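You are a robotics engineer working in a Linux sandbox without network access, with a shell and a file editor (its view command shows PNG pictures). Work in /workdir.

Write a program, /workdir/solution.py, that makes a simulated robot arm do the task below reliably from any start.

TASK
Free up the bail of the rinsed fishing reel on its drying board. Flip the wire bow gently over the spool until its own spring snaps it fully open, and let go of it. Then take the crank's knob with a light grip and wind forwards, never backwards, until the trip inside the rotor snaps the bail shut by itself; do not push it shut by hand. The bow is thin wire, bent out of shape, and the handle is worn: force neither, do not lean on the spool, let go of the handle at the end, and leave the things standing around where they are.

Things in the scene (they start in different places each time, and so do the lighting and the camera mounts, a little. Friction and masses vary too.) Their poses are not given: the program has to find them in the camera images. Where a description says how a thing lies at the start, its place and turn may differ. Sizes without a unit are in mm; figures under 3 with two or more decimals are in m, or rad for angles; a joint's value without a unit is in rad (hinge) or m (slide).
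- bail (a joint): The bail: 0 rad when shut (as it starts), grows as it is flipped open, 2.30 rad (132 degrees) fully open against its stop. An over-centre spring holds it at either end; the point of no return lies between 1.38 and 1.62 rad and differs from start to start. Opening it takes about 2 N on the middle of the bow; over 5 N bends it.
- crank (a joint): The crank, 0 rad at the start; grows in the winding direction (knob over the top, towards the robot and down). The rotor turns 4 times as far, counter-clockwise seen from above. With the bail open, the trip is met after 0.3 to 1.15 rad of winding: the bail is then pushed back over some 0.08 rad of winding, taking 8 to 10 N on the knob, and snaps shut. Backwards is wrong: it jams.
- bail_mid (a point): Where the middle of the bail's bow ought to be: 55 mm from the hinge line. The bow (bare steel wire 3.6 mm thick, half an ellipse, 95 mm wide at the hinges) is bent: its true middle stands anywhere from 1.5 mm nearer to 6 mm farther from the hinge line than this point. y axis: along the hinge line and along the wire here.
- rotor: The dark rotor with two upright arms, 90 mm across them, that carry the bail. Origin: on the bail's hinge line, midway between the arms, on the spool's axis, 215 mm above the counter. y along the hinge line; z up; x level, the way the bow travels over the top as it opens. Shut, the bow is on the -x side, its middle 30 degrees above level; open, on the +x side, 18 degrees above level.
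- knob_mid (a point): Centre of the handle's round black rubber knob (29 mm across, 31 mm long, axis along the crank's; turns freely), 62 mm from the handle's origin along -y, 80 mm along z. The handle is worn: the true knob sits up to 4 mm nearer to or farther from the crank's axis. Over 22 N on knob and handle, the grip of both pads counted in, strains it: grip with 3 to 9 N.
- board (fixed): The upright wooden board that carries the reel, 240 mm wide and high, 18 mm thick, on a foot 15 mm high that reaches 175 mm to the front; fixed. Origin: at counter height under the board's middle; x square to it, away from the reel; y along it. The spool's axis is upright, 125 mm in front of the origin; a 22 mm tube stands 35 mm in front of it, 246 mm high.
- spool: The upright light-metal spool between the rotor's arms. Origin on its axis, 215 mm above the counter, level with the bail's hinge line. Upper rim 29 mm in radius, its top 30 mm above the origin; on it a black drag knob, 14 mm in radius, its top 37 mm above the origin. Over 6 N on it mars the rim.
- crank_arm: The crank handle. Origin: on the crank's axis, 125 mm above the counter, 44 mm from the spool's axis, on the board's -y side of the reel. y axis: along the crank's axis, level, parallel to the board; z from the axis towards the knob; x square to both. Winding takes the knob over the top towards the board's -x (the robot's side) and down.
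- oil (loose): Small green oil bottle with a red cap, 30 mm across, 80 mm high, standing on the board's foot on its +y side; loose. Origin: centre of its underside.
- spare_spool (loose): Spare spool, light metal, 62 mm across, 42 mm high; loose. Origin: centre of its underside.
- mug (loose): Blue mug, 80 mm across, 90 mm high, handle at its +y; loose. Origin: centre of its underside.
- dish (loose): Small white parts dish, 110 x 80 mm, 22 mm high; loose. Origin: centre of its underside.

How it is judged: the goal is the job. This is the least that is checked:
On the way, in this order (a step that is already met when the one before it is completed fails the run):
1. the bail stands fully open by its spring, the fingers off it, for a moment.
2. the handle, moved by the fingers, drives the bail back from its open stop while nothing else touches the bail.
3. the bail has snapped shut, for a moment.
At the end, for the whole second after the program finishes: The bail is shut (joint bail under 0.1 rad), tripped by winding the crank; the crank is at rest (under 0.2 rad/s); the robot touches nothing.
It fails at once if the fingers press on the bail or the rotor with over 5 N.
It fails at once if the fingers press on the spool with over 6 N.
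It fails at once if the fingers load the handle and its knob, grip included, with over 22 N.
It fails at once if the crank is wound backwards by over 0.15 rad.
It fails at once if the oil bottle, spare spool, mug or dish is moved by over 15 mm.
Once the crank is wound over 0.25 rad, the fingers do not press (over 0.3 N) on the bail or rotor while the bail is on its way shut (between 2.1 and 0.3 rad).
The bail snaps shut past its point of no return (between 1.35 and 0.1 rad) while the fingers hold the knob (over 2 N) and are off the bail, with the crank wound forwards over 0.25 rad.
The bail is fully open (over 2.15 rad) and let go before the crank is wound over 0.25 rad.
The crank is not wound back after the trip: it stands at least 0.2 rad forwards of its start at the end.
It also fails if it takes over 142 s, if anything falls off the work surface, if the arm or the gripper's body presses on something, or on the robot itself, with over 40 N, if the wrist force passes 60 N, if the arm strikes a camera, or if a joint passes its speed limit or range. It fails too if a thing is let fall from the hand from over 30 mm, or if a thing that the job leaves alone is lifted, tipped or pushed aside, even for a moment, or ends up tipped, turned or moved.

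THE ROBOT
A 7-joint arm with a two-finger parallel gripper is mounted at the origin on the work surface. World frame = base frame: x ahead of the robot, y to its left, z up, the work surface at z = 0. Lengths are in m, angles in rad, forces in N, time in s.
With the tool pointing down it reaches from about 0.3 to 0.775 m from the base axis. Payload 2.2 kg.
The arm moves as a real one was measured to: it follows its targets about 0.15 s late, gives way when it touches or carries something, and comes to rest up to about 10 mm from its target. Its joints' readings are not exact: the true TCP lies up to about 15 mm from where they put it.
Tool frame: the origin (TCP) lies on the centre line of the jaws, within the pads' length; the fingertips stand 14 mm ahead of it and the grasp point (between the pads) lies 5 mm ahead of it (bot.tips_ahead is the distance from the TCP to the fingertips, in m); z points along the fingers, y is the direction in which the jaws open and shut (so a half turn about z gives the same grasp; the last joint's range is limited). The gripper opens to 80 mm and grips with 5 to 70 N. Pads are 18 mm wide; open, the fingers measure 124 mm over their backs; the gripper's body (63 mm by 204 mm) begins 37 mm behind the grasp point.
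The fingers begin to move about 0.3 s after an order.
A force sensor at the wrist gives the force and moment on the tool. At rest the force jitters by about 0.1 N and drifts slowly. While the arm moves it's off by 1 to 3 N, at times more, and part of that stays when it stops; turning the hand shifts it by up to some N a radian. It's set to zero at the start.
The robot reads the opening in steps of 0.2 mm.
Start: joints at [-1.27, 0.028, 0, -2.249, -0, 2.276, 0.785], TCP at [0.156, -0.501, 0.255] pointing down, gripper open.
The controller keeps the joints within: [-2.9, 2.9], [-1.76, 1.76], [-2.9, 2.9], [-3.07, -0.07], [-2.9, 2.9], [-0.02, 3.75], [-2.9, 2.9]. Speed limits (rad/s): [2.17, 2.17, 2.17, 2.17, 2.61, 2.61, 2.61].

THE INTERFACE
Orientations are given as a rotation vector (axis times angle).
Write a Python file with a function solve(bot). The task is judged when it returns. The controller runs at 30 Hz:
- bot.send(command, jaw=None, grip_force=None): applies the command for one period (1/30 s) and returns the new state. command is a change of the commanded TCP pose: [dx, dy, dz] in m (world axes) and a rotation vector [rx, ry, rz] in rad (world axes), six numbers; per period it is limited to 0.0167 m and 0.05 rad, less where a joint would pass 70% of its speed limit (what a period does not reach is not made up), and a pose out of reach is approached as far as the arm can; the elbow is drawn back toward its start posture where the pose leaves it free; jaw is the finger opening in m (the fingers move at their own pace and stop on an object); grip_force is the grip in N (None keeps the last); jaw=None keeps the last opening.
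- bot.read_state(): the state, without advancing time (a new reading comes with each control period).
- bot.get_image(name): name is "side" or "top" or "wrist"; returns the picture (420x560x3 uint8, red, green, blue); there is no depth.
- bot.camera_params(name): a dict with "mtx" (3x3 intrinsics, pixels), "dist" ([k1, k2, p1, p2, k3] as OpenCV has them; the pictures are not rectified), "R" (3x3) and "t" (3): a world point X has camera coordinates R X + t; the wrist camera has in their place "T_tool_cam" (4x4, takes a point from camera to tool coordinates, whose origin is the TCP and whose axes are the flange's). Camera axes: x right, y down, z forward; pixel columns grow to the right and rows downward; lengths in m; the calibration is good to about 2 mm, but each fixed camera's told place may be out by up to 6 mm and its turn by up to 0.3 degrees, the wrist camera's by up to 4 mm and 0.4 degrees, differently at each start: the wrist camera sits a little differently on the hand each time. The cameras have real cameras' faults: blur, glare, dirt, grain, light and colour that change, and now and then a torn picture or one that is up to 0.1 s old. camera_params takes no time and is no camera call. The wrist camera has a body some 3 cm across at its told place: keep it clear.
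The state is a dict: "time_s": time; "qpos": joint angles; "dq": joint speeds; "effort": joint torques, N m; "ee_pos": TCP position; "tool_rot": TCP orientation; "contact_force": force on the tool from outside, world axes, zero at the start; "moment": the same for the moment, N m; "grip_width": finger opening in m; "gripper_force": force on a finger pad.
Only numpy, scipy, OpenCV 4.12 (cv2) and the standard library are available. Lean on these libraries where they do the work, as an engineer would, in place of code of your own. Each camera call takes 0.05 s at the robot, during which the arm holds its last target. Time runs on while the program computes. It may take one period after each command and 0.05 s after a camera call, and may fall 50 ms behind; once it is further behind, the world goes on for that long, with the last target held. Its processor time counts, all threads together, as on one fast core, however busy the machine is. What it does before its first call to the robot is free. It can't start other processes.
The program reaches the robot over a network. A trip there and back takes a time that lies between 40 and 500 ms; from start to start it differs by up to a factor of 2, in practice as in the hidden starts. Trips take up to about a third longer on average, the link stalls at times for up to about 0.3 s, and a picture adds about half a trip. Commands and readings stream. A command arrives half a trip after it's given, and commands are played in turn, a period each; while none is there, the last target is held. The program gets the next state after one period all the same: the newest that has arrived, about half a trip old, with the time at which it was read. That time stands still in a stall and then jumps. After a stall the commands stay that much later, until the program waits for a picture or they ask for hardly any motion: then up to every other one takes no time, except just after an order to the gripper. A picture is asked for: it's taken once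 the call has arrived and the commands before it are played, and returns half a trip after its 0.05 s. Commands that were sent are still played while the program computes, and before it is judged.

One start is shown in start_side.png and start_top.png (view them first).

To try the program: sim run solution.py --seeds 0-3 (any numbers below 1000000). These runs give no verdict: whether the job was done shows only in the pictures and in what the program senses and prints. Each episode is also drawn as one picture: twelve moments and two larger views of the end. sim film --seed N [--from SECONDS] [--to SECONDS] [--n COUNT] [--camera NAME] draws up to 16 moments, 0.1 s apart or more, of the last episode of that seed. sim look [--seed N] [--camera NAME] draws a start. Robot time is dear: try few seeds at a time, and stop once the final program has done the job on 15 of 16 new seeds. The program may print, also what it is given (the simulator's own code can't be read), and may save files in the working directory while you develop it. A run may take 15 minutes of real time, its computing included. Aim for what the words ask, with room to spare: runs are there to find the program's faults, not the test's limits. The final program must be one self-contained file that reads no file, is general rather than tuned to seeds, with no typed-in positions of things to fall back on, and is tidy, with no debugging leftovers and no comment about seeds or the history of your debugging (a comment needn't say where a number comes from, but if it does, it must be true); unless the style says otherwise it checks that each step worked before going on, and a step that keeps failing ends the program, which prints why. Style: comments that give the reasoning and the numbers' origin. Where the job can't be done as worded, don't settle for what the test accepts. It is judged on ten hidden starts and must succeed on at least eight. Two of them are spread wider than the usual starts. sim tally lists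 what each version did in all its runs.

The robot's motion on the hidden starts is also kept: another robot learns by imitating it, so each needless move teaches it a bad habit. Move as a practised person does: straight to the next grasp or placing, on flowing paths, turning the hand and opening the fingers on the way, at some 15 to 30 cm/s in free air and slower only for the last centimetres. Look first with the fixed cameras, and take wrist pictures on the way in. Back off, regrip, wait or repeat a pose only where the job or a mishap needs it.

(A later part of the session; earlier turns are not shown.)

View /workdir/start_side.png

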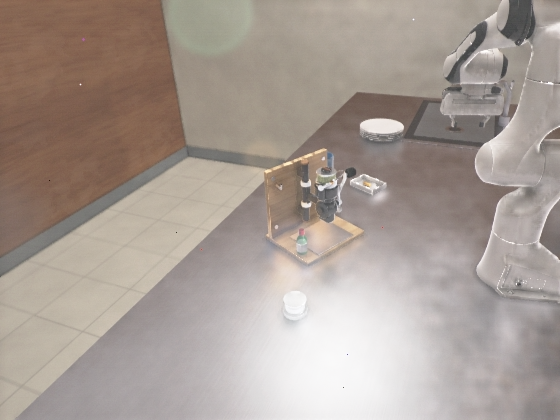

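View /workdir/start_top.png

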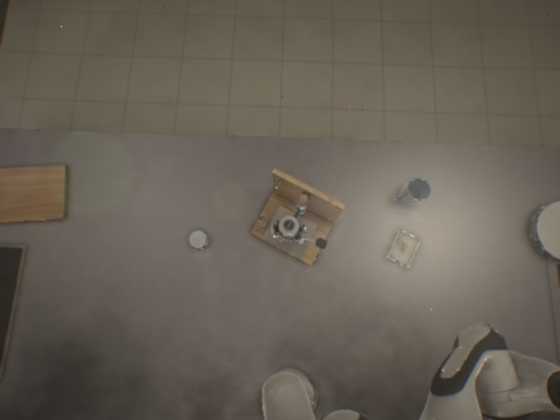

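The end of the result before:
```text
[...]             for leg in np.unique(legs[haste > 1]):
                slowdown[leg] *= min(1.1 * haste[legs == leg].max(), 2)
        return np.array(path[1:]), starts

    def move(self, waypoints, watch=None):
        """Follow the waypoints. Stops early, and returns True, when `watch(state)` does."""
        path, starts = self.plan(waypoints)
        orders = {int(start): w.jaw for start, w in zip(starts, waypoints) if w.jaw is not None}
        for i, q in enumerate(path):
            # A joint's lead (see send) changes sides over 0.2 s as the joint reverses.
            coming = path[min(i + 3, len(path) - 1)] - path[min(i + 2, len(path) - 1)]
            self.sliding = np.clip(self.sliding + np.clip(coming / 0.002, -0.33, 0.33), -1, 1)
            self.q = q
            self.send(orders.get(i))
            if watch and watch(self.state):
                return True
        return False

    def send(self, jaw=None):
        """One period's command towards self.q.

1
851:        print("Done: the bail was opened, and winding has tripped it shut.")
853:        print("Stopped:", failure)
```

```bash
cd /workdir && awk 'length>110 {print FILENAME": "FNR": "length}' solution.py; wc -l solution.py; cat solution.py
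```

```text
solution.py: 698: 112
853 solution.py
"""Flip a fishing reel's bail open, then wind the crank until the trip snaps it shut.

1. The top camera finds the board; one wrist picture from above the reel then fixes
   spool, bow and knob, and the camera's own place on the hand.
2. The shut fingertips slip under the bow and carry it over the spool with their side.
   The wire is never gripped: the lightest grip, 5 N, is already its limit.
3. A wrist picture on the way to the knob checks that the bail stands open.
4. The knob is gripped and wound forwards until the trip is felt to give way.
5. The hand lets go and lifts; a last wrist picture checks that the bail is shut.

Units are m, rad, N and s. The "reel frame" has its origin where the spool's axis meets
the hinge line, and the board's axes (x towards the board, z up).
"""
from collections import deque, namedtuple

import cv2
import numpy as np
from scipy.interpolate import PchipInterpolator
from scipy.ndimage import convolve1d
from scipy.optimize import approx_fprime, minimize
from scipy.spatial.transform import Rotation, Slerp

RATE = 30

# The reel, from the task's description.
REEL_ON_BOARD = np.array([-0.125, 0.0, 0.215])
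CRANK_CENTRE = np.array([0.0, -0.106, -0.090])  # knob's circle: 44 + 62 out, 215 - 125 down
BOW_SHUT = np.radians(30)                       # elevation of the bow above the rotor's -x
BOW_OPEN = BOW_SHUT + 2.30
BOW_RADII = np.arange(0.0535, 0.0611, 0.0005)
WIRE_RADIUS = 0.0018
LATEST_SNAP = 1.15 + 0.08                       # of winding: the trip is met, then pushed
GEARING = 4

# The arm: a Franka, with that arm's published link table (a, d, alpha).
LINKS = [(0, 0.333, 0), (0, 0, -np.pi / 2), (0, 0.316, np.pi / 2), (0.0825, 0, np.pi / 2),
         (-0.0825, 0.384, -np.pi / 2), (0, 0, np.pi / 2), (0.088, 0, np.pi / 2)]
TCP_AHEAD = 0.2056                              # of the last joint; matches the reported TCP
Q_LOW = np.array([-2.9, -1.76, -2.9, -3.07, -2.9, -0.02, -2.9])
Q_HIGH = np.array([2.9, 1.76, 2.9, -0.8, 2.9, 3.75, 2.9])   # elbow kept short of stretched
Q_SPEED = np.array([2.17] * 4 + [2.61] * 3)
# Fitted to logged free motion: the controller's pull on the elbow (per period), its
# joint and tool stiffness, and the torque at which each joint slides up and down.
ELBOW_PULL = np.array([0, 0, 0.025, 0.36, 0.05, 0, 0])
JOINT_STIFFNESS = np.diag([51.0, 45, 82, 48, 39, 25, 13])
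TOOL_STIFFNESS = np.diag([411.0] * 3 + [6.4] * 3)
SLIDE_UP = np.array([1.15, 0.35, 1.1, 1.32, 1.1, 1.22, 0.39])
SLIDE_DOWN = np.array([-0.8, -2.3, -0.6, 0.1, -0.8, -0.58, -0.35])
# True joint angles less their readings, fitted to wrist pictures from many poses.
# Only a first guess: each picture refines it.
JOINT_OFFSETS = np.array([0.0, 0.0065, 0.0096, -0.001, 0.019, -0.004, -0.0055])

# The hand, in the tool frame. TIP_EDGE is the fingertips' edge on the camera's side: slow
# touches on rim and board came 1 to 1.7 mm later than the pictures predict for the
# described 13.6 mm, hence 12.4.
TIP_EDGE = np.array([0.0085, 0.0, 0.0124])
TIPS_HALF_WIDTH = 0.0145                        # across both shut fingertips, from pictures
GRASP_POINT = np.array([0.0, 0.0, 0.005])

FAST, NEAR, SLOW = 0.25, 0.09, 0.03             # free air, last centimetres, in contact
TURN_SPEED = 1.3                                # the controller allows 1.5 rad/s
# The pads' friction on the knob measured 0.8 to 0.9. With 7.5 N they carry the trip's 10 N,
# and they slip before grip and friction together reach the handle's 22 N.
GRIP = 7.5
JAW_OPEN, JAW_ON_KNOB, JAW_SHUT = 0.055, 0.015, 0.002
TRIES = 3


class Failure(Exception):
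    """A step could not be done; the message says why."""


# ---------------------------------------------------------------- geometry

def rot(vector):
    return cv2.Rodrigues(np.asarray(vector, float))[0]


def rotvec(matrix):
    return Rotation.from_matrix(matrix).as_rotvec()


def rot_x(angle):
    return rot([angle, 0, 0])


def rot_y(angle):
    return rot([0, angle, 0])


def rot_z(angle):
    return rot([0, 0, angle])


def hand(yaw, lean):
    """Fingers down with the camera towards `yaw`, the wrist leant back by `lean`."""
    return rot_z(yaw) @ rot_y(-lean) @ rot_x(np.pi)


LINK_FRAMES = [(rot_x(alpha), np.array([a, 0, 0]) + rot_x(alpha)[:, 2] * d)
               for a, d, alpha in LINKS]


def kinematics(q):
    """TCP position, orientation and Jacobian."""
    p, R, axes, origins = np.zeros(3), np.eye(3), [], []
    for (twist, step), angle in zip(LINK_FRAMES, q):
        p = p + R @ step
        R = R @ twist @ rot_z(angle)
        axes.append(R[:, 2])
        origins.append(p)
    p = p + TCP_AHEAD * R[:, 2]
    return p, R @ rot_z(-np.pi / 4), np.hstack([np.cross(axes, p - origins), axes]).T


# ---------------------------------------------------------------- pictures

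def project(points, camera):
    """Pixels of points in camera coordinates (any array shape, unlike cv2's own)."""
    x, y = points[..., 0] / points[..., 2], points[..., 1] / points[..., 2]
    k1, k2, p1, p2, k3 = camera["dist"]
    r2 = x * x + y * y
    radial = 1 + r2 * (k1 + r2 * (k2 + r2 * k3))
    u = x * radial + 2 * p1 * x * y + p2 * (r2 + 2 * x * x)
    v = y * radial + 2 * p2 * x * y + p1 * (r2 + 2 * y * y)
    return np.stack([u, v], -1) * np.diag(camera["mtx"])[:2] + camera["mtx"][:2, 2]


def sample(image, pixels):
    grid = pixels.reshape(-1, pixels.shape[-2], 2).astype(np.float32)
    values = cv2.remap(image, grid, None, cv2.INTER_LINEAR, borderMode=cv2.BORDER_REPLICATE)
    return values.reshape(pixels.shape[:-1] + image.shape[2:])


def blur(image, sigma):
    return cv2.GaussianBlur(image.astype(np.float32), (0, 0), sigma)


def woodiness(image):
    """Red over blue, less the picture's own cast: about 0.1 on wood and 0 on the counter."""
    colour = blur(image, 1.0)
    warmth = (colour[..., 0] - colour[..., 2]) / (colour.sum(2) + 30)
    return warmth - np.median(warmth[140:330])


def grid(*axes):
    return np.stack(np.meshgrid(*axes), -1).reshape(-1, len(axes))


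# An outline is an array (2, n, 3): n points on an edge, and the same a small step along it.
# It runs so that its normals in the picture point away from the thing.

def outline(*lines):
    """Outline of straight pieces, each (start, end, number of points), in mm."""
    return np.concatenate([[np.linspace(a, b, n), np.linspace(a, b, n) + 0.01 * np.subtract(b, a)]
                           for a, b, n in lines], 1) / 1000


def ring(centre, radius, count):
    angle = -np.linspace(0, 2 * np.pi, count, endpoint=False) - np.array([[0], [0.01]])
    return centre + radius * np.stack([np.cos(angle), np.sin(angle), 0 * angle], -1)


def normals(pixels):
    along = pixels[1] - pixels[0]
    along /= np.linalg.norm(along, axis=-1, keepdims=True)
    return np.stack([along[..., 1], -along[..., 0]], -1)


def in_view(pixels, lowest=310):
    """Inside the wrist picture; by default above the fingers, which begin near row 320."""
    return ((pixels > 4) & (pixels < [555, lowest])).all(-1)


def find_edges(image, pixels, normal, reach):
    """The best edge within `reach` pixels along each normal, and a weight from 0 to 1.

    In a one-channel image the edge must rise along the normal; in colour any edge counts.
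    """
    steps = np.arange(-reach - 1, reach + 1.01, 0.5)
    profile = sample(image, pixels[:, None] + steps[:, None] * normal[:, None])
    slope, steps = profile[:, 2:] - profile[:, :-2], steps[1:-1]
    if slope.ndim == 3:
        slope = np.linalg.norm(slope, axis=2)
    best = (slope * np.exp(-0.5 * (steps / reach) ** 2))[:, 1:-1].argmax(1) + 1
    before, peak, after = (slope[np.arange(len(best)), best + i] for i in (-1, 0, 1))
    vertex = np.clip(0.5 * (before - after) / np.minimum(before - 2 * peak + after, -1e-6), -1, 1)
    peak = np.maximum(peak, 0)
    return pixels + (steps[best] + 0.5 * vertex)[:, None] * normal, peak / (peak + 3)


# ---------------------------------------------------------------- the board, from above

def find_board(image, camera):
    """The reel's x and y and the board's yaw from the top picture, or None."""
    wood = np.clip(woodiness(image), -0.02, 0.13)

    def wood_at(layer, points, yaw, place):
        world = (points @ rot_z(yaw).T) + place
        return sample(layer, project(world @ camera["R"].T + camera["t"], camera))

    # Whole workspace first: wood on the upright and on the foot's sides (a grey mat covers
    # its middle), none just around them or on the spool. Points are in the board's frame.
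    on = np.vstack([grid([0], np.linspace(-0.11, 0.11, 8), [0.24]),
                    grid(np.linspace(-0.16, -0.03, 4), [-0.105, 0.105], [0.015]),
                    grid([-0.009], [-0.1, -0.05, 0.05, 0.1], [0.08, 0.16])])
    off = np.vstack([grid([0.035], np.linspace(-0.11, 0.11, 5), [0.24]),
                     grid(np.linspace(-0.16, -0.05, 3), [-0.15, 0.15], [0.015]),
                     grid([-0.2], np.linspace(-0.11, 0.11, 5), [0.015]),
                     grid([0], [-0.145, 0.145], [0.24]),
                     grid([-0.125], [-0.015, 0, 0.015], [0.245])])
    places = grid(np.arange(0.4, 0.88, 0.02), np.arange(-0.42, 0.43, 0.02), [0])[:, None]
    yaws = np.arange(-1.43, 1.44, 0.13)
    soft = blur(wood, 2)
    scores = np.array([wood_at(soft, on, yaw, places).mean(1)
                       - wood_at(soft, off, yaw, places).mean(1) for yaw in yaws])
    if scores.max() < 0.025:                    # the board scores 0.05 (in haze) to 0.11
        return None
    i, j = np.unravel_index(scores.argmax(), scores.shape)
    pose = np.r_[places[j, 0, :2], yaws[i]]

    # Then the pose that puts the sharpest step from wood to counter along its outline.
    across = np.linspace(-0.11, 0.11, 14)
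    edges = [(grid([0.009], across, [0.24]), [1, 0, 0]), (grid([-0.175], across, [0.008]), [-1, 0, 0])]
    for side in (-1, 1):
        edges.append((grid(np.linspace(-0.165, -0.04, 9), [0.12 * side], [0.008]), [0, side, 0]))
        edges.append((grid([0], [0.12 * side], np.linspace(0.12, 0.24, 6)), [0, side, 0]))
    for step in (0.012, 0.005):
        pairs = np.concatenate([[p - step * np.array(n), p + step * np.array(n)] for p, n in edges], 1)
        soft = blur(wood, 200 * step)
        simplex = pose + np.vstack([np.zeros(3), np.diag([step, step, 6 * step])])
        pose = minimize(lambda p: np.diff(wood_at(soft, pairs, p[2], [p[0], p[1], 0]), axis=0).mean(),
                        pose, method="Nelder-Mead",
                        options=dict(initial_simplex=simplex, xatol=3e-4, fatol=1e-4)).x
    return np.r_[pose[:2] + (rot_z(pose[2]) @ REEL_ON_BOARD)[:2], pose[2]]


# ---------------------------------------------------------------- the reel, from the wrist

# Where the visible edges lie was measured in wrist pictures from many poses; it is up to
# 3 mm off the described sizes. Reel frame: spool rim, orange bar on the drag knob, board.
RIM_RADIUS, RIM_MIDDLE, RIM_HALF_HEIGHT = 0.0285, 0.0262, 0.0016
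BAR = outline(([9, -1.45, 36.5], [-9, -1.45, 36.5], 8), ([-9, 1.45, 36.5], [9, 1.45, 36.5], 8),
              ([11.25, 0.5, 36.5], [11.25, -0.5, 36.5], 3), ([-11.25, -0.5, 36.5], [-11.25, 0.5, 36.5], 3))
BOARD = outline(([110, -120.3, -202.7], [-45, -120.3, -202.7], 16),
                ([-45, 120.3, -202.7], [110, 120.3, -202.7], 16),
                ([117.8, -119, 15], [117.8, -119, -190], 16), ([117.8, 119, -190], [117.8, 119, 15], 16),
                ([-50.8, -115, -202.7], [-50.8, 115, -202.7], 16))
# The knob about its centre, as four rings (place along its axis, radius).
KNOB = np.array([[r * np.cos(a), y, r * np.sin(a)] for a in np.arange(32) * np.pi / 16
                 for y, r in ((14.4, 9.9), (9.4, 14.05), (-10.9, 14.05), (-14.4, 11))]) / 1000
# One black pad, in the tool frame with y from its gripping face.
PAD = outline(([8.5, 2, 9.4], [8.5, 8, 9.4], 8), ([8.5, 9.2, 7], [8.5, 9.2, -3], 10),
              ([4.7, 7.8, -5.3], [-7.3, 7.8, -5.3], 10), ([-8.5, 7, -5.3], [-8.5, 2, -5.3], 8))
# The bow's corners: place along the hinge line, and share of the middle's radius. The
# line roller takes the place of the wire beyond +30 mm.
BOW_Y = np.array([-45.2, -38.4, -27.9, -14.7, 0, 14.7, 27.9]) / 1000
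BOW_SHARE = np.array([0.36, 0.635, 0.84, 0.962, 1, 0.962, 0.84])
FAINTEST_WIRE = 0.15                            # see Scene.bow_score

# The estimate's entries. CRANK is the knob's angle from the top, forwards, and its radius.
OFFSETS, MOUNT, MOUNT_TURN, PLACE, YAW, CRANK = (
    slice(0, 7), slice(7, 10), slice(10, 13), slice(13, 15), 15, slice(16, 18))
# Spreads at first: mount and knob from their stated ranges, the place as the top camera's.
FIRST_SPREAD = np.r_[[0.006] * 7, [0.0023] * 3, [0.004] * 3, 0.015, 0.015, 0.04, 0.5, 0.0025]
# Added before each picture, so that the newest counts most and the crank may have turned.
ADDED_SPREAD = np.r_[[0.001] * 7, [0] * 6, 0.0005, 0.0005, 0.002, 0.1, 0]

Picture = namedtuple("Picture", "colour grey wood q jaw")


def knob_centre(angle, radius):
    return CRANK_CENTRE + radius * np.stack([-np.sin(angle), 0 * angle, np.cos(angle)], -1)


class Scene:
    """One estimate of reel, crank, camera mount and joint offsets, refined by each picture."""

    def __init__(self, board, camera):
        self.camera = camera
        self.x = np.r_[JOINT_OFFSETS, np.zeros(6), board, 0.0, 0.080]
        self.cov = np.diag(FIRST_SPREAD ** 2)
        self.first = True

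    def frame(self, x=None):
        """Origin and axes of the reel frame in the world."""
        x = self.x if x is None else x
        return np.r_[x[PLACE], REEL_ON_BOARD[2]], rot_z(x[YAW])

    def mount(self, x):
        told = self.camera["T_tool_cam"]
        return told[:3, 3] + x[MOUNT], rot(x[MOUNT_TURN]) @ told[:3, :3]

    def tool(self, q, x=None):
        """The true tool pose in the reel frame at joint readings q."""
        x = self.x if x is None else x
        p, R, _ = kinematics(q + x[OFFSETS])
        origin, axes = self.frame(x)
        return axes.T @ (p - origin), axes.T @ R

    def eye(self, q, x):
        """The wrist camera's pose in the reel frame."""
        (p, R), (place, turn) = self.tool(q, x), self.mount(x)
        return p + R @ place, R @ turn

    def pixels(self, points, eye):
        return project((points - eye[0]) @ eye[1], self.camera)

    def update(self, picture):
        """Fit the picture's edges. False, and nothing changed, if they do not match."""
        x = self.x.copy()
        pads = self._pads(picture.jaw) if self.first else np.zeros((2, 0, 3))
        if self.first:
            x[MOUNT] = self._search_pads(picture, pads, x)
            x[PLACE] += self._search_spool(picture, x)
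        x[CRANK.start] = self._search_knob(picture, x)
        root = np.linalg.cholesky(self.cov + np.diag(ADDED_SPREAD ** 2))
        z = np.linalg.solve(root, x - self.x)   # in units of the spread, so the prior is |z|
        for reach in (12, 6, 3, 2):
            residuals, parts = self._match(picture, pads, self.x + root @ z, reach)
< truncated lines 323-543 >
....abs(np.diff(path, axis=0)) * RATE / Q_SPEED, axis=1) / 0.55
            if haste.max() <= 1:
                break
            legs = np.maximum(np.searchsorted(starts + len(BLEND) // 2, np.arange(len(haste))) - 1, 0)
            for leg in np.unique(legs[haste > 1]):
                slowdown[leg] *= min(1.1 * haste[legs == leg].max(), 2)
        return np.array(path[1:]), starts

    def move(self, waypoints, watch=None):
        """Follow the waypoints. Stops early, and returns True, when `watch(state)` does."""
        path, starts = self.plan(waypoints)
        orders = {int(start): w.jaw for start, w in zip(starts, waypoints) if w.jaw is not None}
        for i, q in enumerate(path):
            # A joint's lead (see send) changes sides over 0.2 s as the joint reverses.
            coming = path[min(i + 3, len(path) - 1)] - path[min(i + 2, len(path) - 1)]
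            self.sliding = np.clip(self.sliding + np.clip(coming / 0.002, -0.33, 0.33), -1, 1)
            self.q = q
            self.send(orders.get(i))
            if watch and watch(self.state):
                return True
        return False

    def send(self, jaw=None):
        """One period's command towards self.q.

        Friction leaves a joint up to 0.04 rad behind its target and the fingertips 5 mm,
        all the room there is under the bow; and the link is too slow for feedback. So the
        target leads by nine tenths of what the joints need to slide.
        """
        J = kinematics(self.q)[2]
        torque = (SLIDE_UP + SLIDE_DOWN) / 2 + 0.9 * self.sliding * (SLIDE_UP - SLIDE_DOWN) / 2
        p, R, _ = kinematics(self.q + np.linalg.solve(JOINT_STIFFNESS + J.T @ TOOL_STIFFNESS @ J, torque))
        step, turn = p - self.target[0], rotvec(R @ self.target[1].T)
        # Keep inside the limits per period here, where what is left over is made up next time.
        step *= 0.016 / max(np.linalg.norm(step), 0.016)
        turn *= 0.048 / max(np.linalg.norm(turn), 0.048)
        self.target = self.target[0] + step, rot(turn) @ self.target[1]
        self.state = self.bot.send(np.r_[step, turn], jaw=jaw, grip_force=None if jaw is None else GRIP)

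    def hold(self, seconds):
        for _ in range(round(seconds * RATE)):
            self.send()

    def picture(self):
        """A wrist picture with the arm at rest."""
        self.hold(0.33)                         # the arm is 0.15 s late, a picture up to 0.1 s
        image = self.bot.get_image("wrist")
        self.state = self.bot.read_state()
        # Plan on from the same pose, but with the elbow where the controller has put it.
        q, pose = np.array(self.state["qpos"]), self.pose()
        self.q = self.solve(self.solve(q, *pose, periods=0), *pose, periods=0)
        colour = blur(image, 0.8)
        return Picture(colour, colour.mean(2), woodiness(image), q, self.state["grip_width"])


class Feel:
    """The wrist force in the reel frame since rest, averaged: moving, it is 1 to 3 N off."""

    def __init__(self, arm, count):
        self.axes = arm.scene.frame()[1]
        self.rest = np.array(arm.state["contact_force"])
        self.readings = deque(np.zeros((count, 3)), maxlen=count)
        self.time = None

    def force(self, state):
        if state["time_s"] != self.time:        # a stalled link repeats its last reading
            self.time = state["time_s"]
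            self.readings.append(state["contact_force"] - self.rest)
        return self.axes.T @ np.mean(self.readings, axis=0)


# ---------------------------------------------------------------- the job

def viewpoint(rotor):
    """The camera 150 mm straight above the spool, the fingertips above the shut bow."""
    return Waypoint(rot_z(rotor) @ [-0.062, -0.010, 0.085], hand(rotor, 0.3), FAST)


class Bail(namedtuple("Bail", "radius rotor crank")):
    """The bow's radius, and the rotor's yaw as it was measured at one crank angle."""

    def yaw(self, scene):
        return self.rotor + GEARING * (scene.x[CRANK.start] - self.crank)


def find_reel(bot, arm):
    """Go to the reel and measure it; returns the bail."""
    for _ in range(TRIES):
        board = find_board(bot.get_image("top"), bot.camera_params("top"))
        if board is not None:
            break
    else:
        raise Failure("the top camera does not show the board")
    scene = arm.scene = Scene(board, bot.camera_params("wrist"))
    # The path bows outwards, away from the base, and upwards, well over the knob.
    (p, R), view = arm.pose(), viewpoint(0.0)
    origin, axes = scene.frame()
    outwards = (p + view.p) / 2 + axes.T @ origin
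    bulge = 0.035 * np.r_[outwards[:2] / np.linalg.norm(outwards[:2]), 1]
    arch = [Waypoint(p + u * (view.p - p) + np.sin(np.pi * u) * bulge,
                     rot(u * rotvec(view.R @ R.T)) @ R, 0.28) for u in np.linspace(0.125, 1, 8)]
    arm.move([arch[0]._replace(jaw=JAW_OPEN)] + arch[1:])
    rotors = np.arange(-1.5, 1.51, 0.03)
    for _ in range(TRIES):
        picture = arm.picture()
        if not scene.update(picture):
            continue
        # The bow is nearly round, so it is the hinges that tell the rotor's yaw.
        likely = sorted(rotors, key=lambda rotor: scene.hinge_score(picture, rotor))[-5:]
        score, rotor, radius = scene.find_bow(picture, BOW_SHUT, likely, BOW_RADII)
        if score > FAINTEST_WIRE:
            return Bail(radius, rotor, scene.x[CRANK.start])
    raise Failure("the wrist pictures do not show the reel with its bail shut")


def is_open(arm, bail):
    """Whether a wrist picture shows the wire in its open place or in its shut one."""
    radii = bail.radius + np.array([-0.0015, 0, 0.0015])
    for _ in range(TRIES):
        picture = arm.picture()
        arm.scene.update(picture)               # if it does not fit, the last estimate serves
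        rotors = bail.yaw(arm.scene) + np.linspace(-0.4, 0.4, 11)
        shut, opened = (arm.scene.find_bow(picture, e, rotors, radii)[0] for e in (BOW_SHUT, BOW_OPEN))
        if max(shut, opened) > max(FAINTEST_WIRE, 1.4 * min(shut, opened)):
            return opened > shut
    raise Failure("the wrist pictures do not show whether the bail is open")


def flip_path(rotor, radius, lean, twist, last_lean):
    """Under the bow, over the spool with it, and up to where the open bail can be seen.

    The rim's corner is 41.7 mm from the hinge line and the wire at least 53.5 mm; the
    fingertips run about midway between them, pointing roughly at the hinge line. They
    start at `lean` from the vertical, as the wrist allows no more, and so start deeper:
    the wire then slides towards the tips, and friction helps to lift it. The push ends
    at 131 degrees, 8 past the farthest point of no return. `twist` turns the hand about
    its fingers at the start, to spare the last joint.
    """
    knots = np.radians([30, 55, 90, 131])
    spare = 0.4 * (radius - BOW_RADII[0])
    leans = PchipInterpolator(knots, [lean, 0.8 * lean, 0.0, last_lean])
    depths = PchipInterpolator(knots, np.array([0.0105, 0.0075, 0.007, 0.0055]) + spare)
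    twists = PchipInterpolator(knots, [twist, 0.7 * twist, 0, 0])

    def pushing(elevation, speed, back=0.0, out=0.0):
        """The side of the tips `back` behind the wire, and drawn `out` along the fingers."""
        R, turn = hand(rotor, float(leans(elevation))), float(twists(elevation))
        side = TIP_EDGE[0] * np.cos(turn) + TIPS_HALF_WIDTH * abs(np.sin(turn))
        wire = rot_z(rotor) @ rot_y(elevation) @ [-radius, 0, 0]
        offset = [side + WIRE_RADIUS + back, 0, TIP_EDGE[2] - depths(elevation) + out]
        return Waypoint(wire - R @ offset, R @ rot_z(-turn), speed)

    # The tips go in past the wire and come up to it the way it is about to move.
    path = [pushing(knots[0], 0.15, back=0.013, out=0.028)._replace(jaw=JAW_SHUT),
            pushing(knots[0], 0.06, back=0.011, out=0.003),
            pushing(knots[0], SLOW, back=0.007, out=-0.004)]
    path += [pushing(e, 0.025 if e < knots[1] else SLOW) for e in np.linspace(knots[0], knots[-1], 21)]
    path += [pushing(knots[-1], SLOW, back=-0.004, out=0.004), pushing(knots[-1], NEAR, back=-0.004, out=0.025)]
    # The look comes on the way to the knob, with a third of the turn for it done.
    yaw = rotor + (np.pi / 2 - rotor) / 3
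    return path + [Waypoint(np.array([0, -0.035, 0.1]), hand(yaw, 0.05), 0.2, JAW_OPEN)]


# (penalty, (lean, twist, last lean)): the first is best, the others are for reels that
# stand close by, turned far, or far away.
FLIPS = [(0, (0.55, 0, -0.5)), (3, (0.45, 0, -0.5)), (6, (0.35, 0, -0.5)), (12, (0.25, 0, -0.5)),
         (4, (0.5, 0.3, -0.5)), (10, (0.4, 0.6, -0.5)), (6, (0.55, 0, -0.25))]


def open_bail(arm, bail):
    """Flip the bow over until its spring holds it open."""
    for attempt in range(TRIES):
        rotor = bail.yaw(arm.scene)
        if attempt:
            arm.move([viewpoint(rotor)])
        # If the wire slipped off the tips, the next try assumes a smaller bow.
        size = max(bail.radius - 0.002 * attempt, BOW_RADII[0] - 0.001)
        path = arm.choose((penalty, flip_path(rotor, size, *posture)) for penalty, posture in FLIPS)
        if path is None:
            raise Failure("the arm's joints cannot follow the bow where the reel stands")
        feel = Feel(arm, 8)
        if arm.move(path, lambda state: np.linalg.norm(feel.force(state)) > 4.5):
            # The bow takes 2 N, so this is something else: draw the fingers straight back.
            p, R = arm.pose()
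            arm.move([Waypoint(p - 0.03 * R[:, 2], R, NEAR), path[-1]])
        if is_open(arm, bail):
            return
    raise Failure("the bail did not stay open")


def crank_hand(lean, outward):
    """Jaws across the knob, the wrist leant back towards the robot and away from the reel.

    The camera is on the reel's side; the other way round, the last joint would run out of
    range on boards turned clockwise.
    """
    return rot_y(-lean) @ rot_x(outward) @ hand(np.pi / 2, 0)


def crank_path(arm, end, leans, outward):
    """The way on to the knob, and the winding to crank angle `end`.

    `leans` are for the top of the knob's circle and for lower down. At the top the lean
    lifts the hand's body clear of the board; lower down, the more of it, the more a pad
    rather than friction drives the knob. Leaning `outward` keeps the camera clear of the
    bow's swing; it stays the same throughout, so the pads do not twist on the knob.
    """
    start, radius = arm.scene.x[CRANK]
    winding = []
    for angle in np.linspace(start, end, 17):
        R = crank_hand(np.interp(angle, [0.5, 1.5], leans), outward)
        winding.append(Waypoint(knob_centre(angle, radius) - R @ GRASP_POINT, R, SLOW))
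    (p, R), (here, turned) = winding[0][:2], arm.pose()
    over = p - 0.06 * R[:, 2]
    over[2] = (over[2] + here[2]) / 2
    nearly = rot(0.2 * rotvec(turned @ R.T)) @ R
    # The jaws are ordered shut just before the hand arrives, as they start 0.3 s late.
    reach = [Waypoint(over, nearly, FAST), Waypoint(p - 0.03 * R[:, 2], R, 0.18),
             Waypoint(p, R, 0.06), Waypoint(p, R, SLOW, JAW_ON_KNOB)]
    return reach + winding[1:]


# (penalty, (leans, outward)): the more upright ones are for reels close to the base.
WINDINGS = [(0, ((0.3, 0.55), 0.4)), (1.5, ((0.3, 0.42), 0.3)), (3, ((0.3, 0.3), 0.3)),
            (4, ((0.3, 0.3), 0.15)), (5.5, ((0.3, 0.1), 0.2)), (9, ((0.2, -0.15), 0.2)),
            (12, ((0.12, -0.2), 0.17))]


def plan_winding(arm, end):
    """The path to crank angle `end`, or as far as the arm can on a reel close to its base."""
    for last in np.arange(end, arm.scene.x[CRANK.start] + 0.3, -0.15):
        path = arm.choose((penalty, crank_path(arm, last, *posture)) for penalty, posture in WINDINGS)
        if path is not None:
            return path
    raise Failure("the arm's joints cannot follow the knob where the reel stands")


def knob_is_held(arm):
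    """Wait for the jaws to shut; True if they rest on the 29 mm knob."""
    for _ in range(2 * RATE):
        arm.send()
        if arm.state["gripper_force"] > 0.7 * GRIP and 0.025 < arm.state["grip_width"] < 0.033:
            return True
    return False


class TripWatch:
    """Follows the winding. The crank drags with 2 N; the trip takes 8 to 10 and gives way."""

    def __init__(self, arm):
        self.scene, self.feel = arm.scene, Feel(arm, 4)
        self.angle = arm.scene.x[CRANK.start]   # the last at which the knob was in the jaws
        self.peak, self.tripped, self.jammed = 0.0, False, False

    def crank_angle(self, q):
        p, R = self.scene.tool(q)
        x, _, z = p + R @ GRASP_POINT - CRANK_CENTRE
        return np.arctan2(-x, z)

    def __call__(self, state):
        if state["grip_width"] < 0.025:
            return True
        self.angle, force = self.crank_angle(state["qpos"]), self.feel.force(state)
        against = force @ [np.cos(self.angle), 0, np.sin(self.angle)]
        self.peak = max(self.peak, against)
        self.tripped = self.peak > 6 and against < 0.4 * self.peak
        self.jammed = np.linalg.norm(force) > 17
        return self.tripped or self.jammed


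def release_knob(arm):
    """Open the jaws, and lift to where the camera looks down on the reel."""
    arm.send(JAW_OPEN)
    arm.hold(0.4)                               # the fingers start 0.3 s late
    p, R = arm.pose()
    clear, above = Waypoint(p - 0.03 * R[:, 2], R, NEAR), np.array([-0.055, -0.065, 0.105])
    lift = arm.choose((0, [clear, Waypoint(above, crank_hand(lean, 0.3), FAST)]) for lean in (0.45, 0.3, 0.1))
    arm.move(lift or [clear])


def shut_bail(arm, bail):
    """Wind until the trip has shut the bail."""
    scene = arm.scene
    for _ in range(TRIES):
        # The arm gives about 1.5 mm per N, so under the trip's load its target has to run
        # 0.2 rad ahead of the crank; 0.2 rad more are to spare.
        path = plan_winding(arm, max(bail.crank + LATEST_SNAP, scene.x[CRANK.start]) + 0.4)
        arm.move(path[:4])
        held = knob_is_held(arm)
        watch = TripWatch(arm)
        if held:
            stopped = arm.move(path[4:], watch)
            # Unless it is stuck or lost, the knob goes on to where the hand was last sent.
            follows = watch.tripped or not stopped
            scene.x[CRANK.start] = watch.crank_angle(arm.q) if follows else watch.angle
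        release_knob(arm)
        if not is_open(arm, bail):
            return
        if watch.jammed:
            raise Failure("the crank does not turn without force")
    raise Failure("winding did not shut the bail")


def solve(bot):
    """Do the job, or stop at the step that keeps failing and say why."""
    try:
        arm = Arm(bot)
        bail = find_reel(bot, arm)
        open_bail(arm, bail)
        shut_bail(arm, bail)
        print("Done: the bail was opened, and winding has tripped it shut.")
    except Failure as failure:
        print("Stopped:", failure)
```

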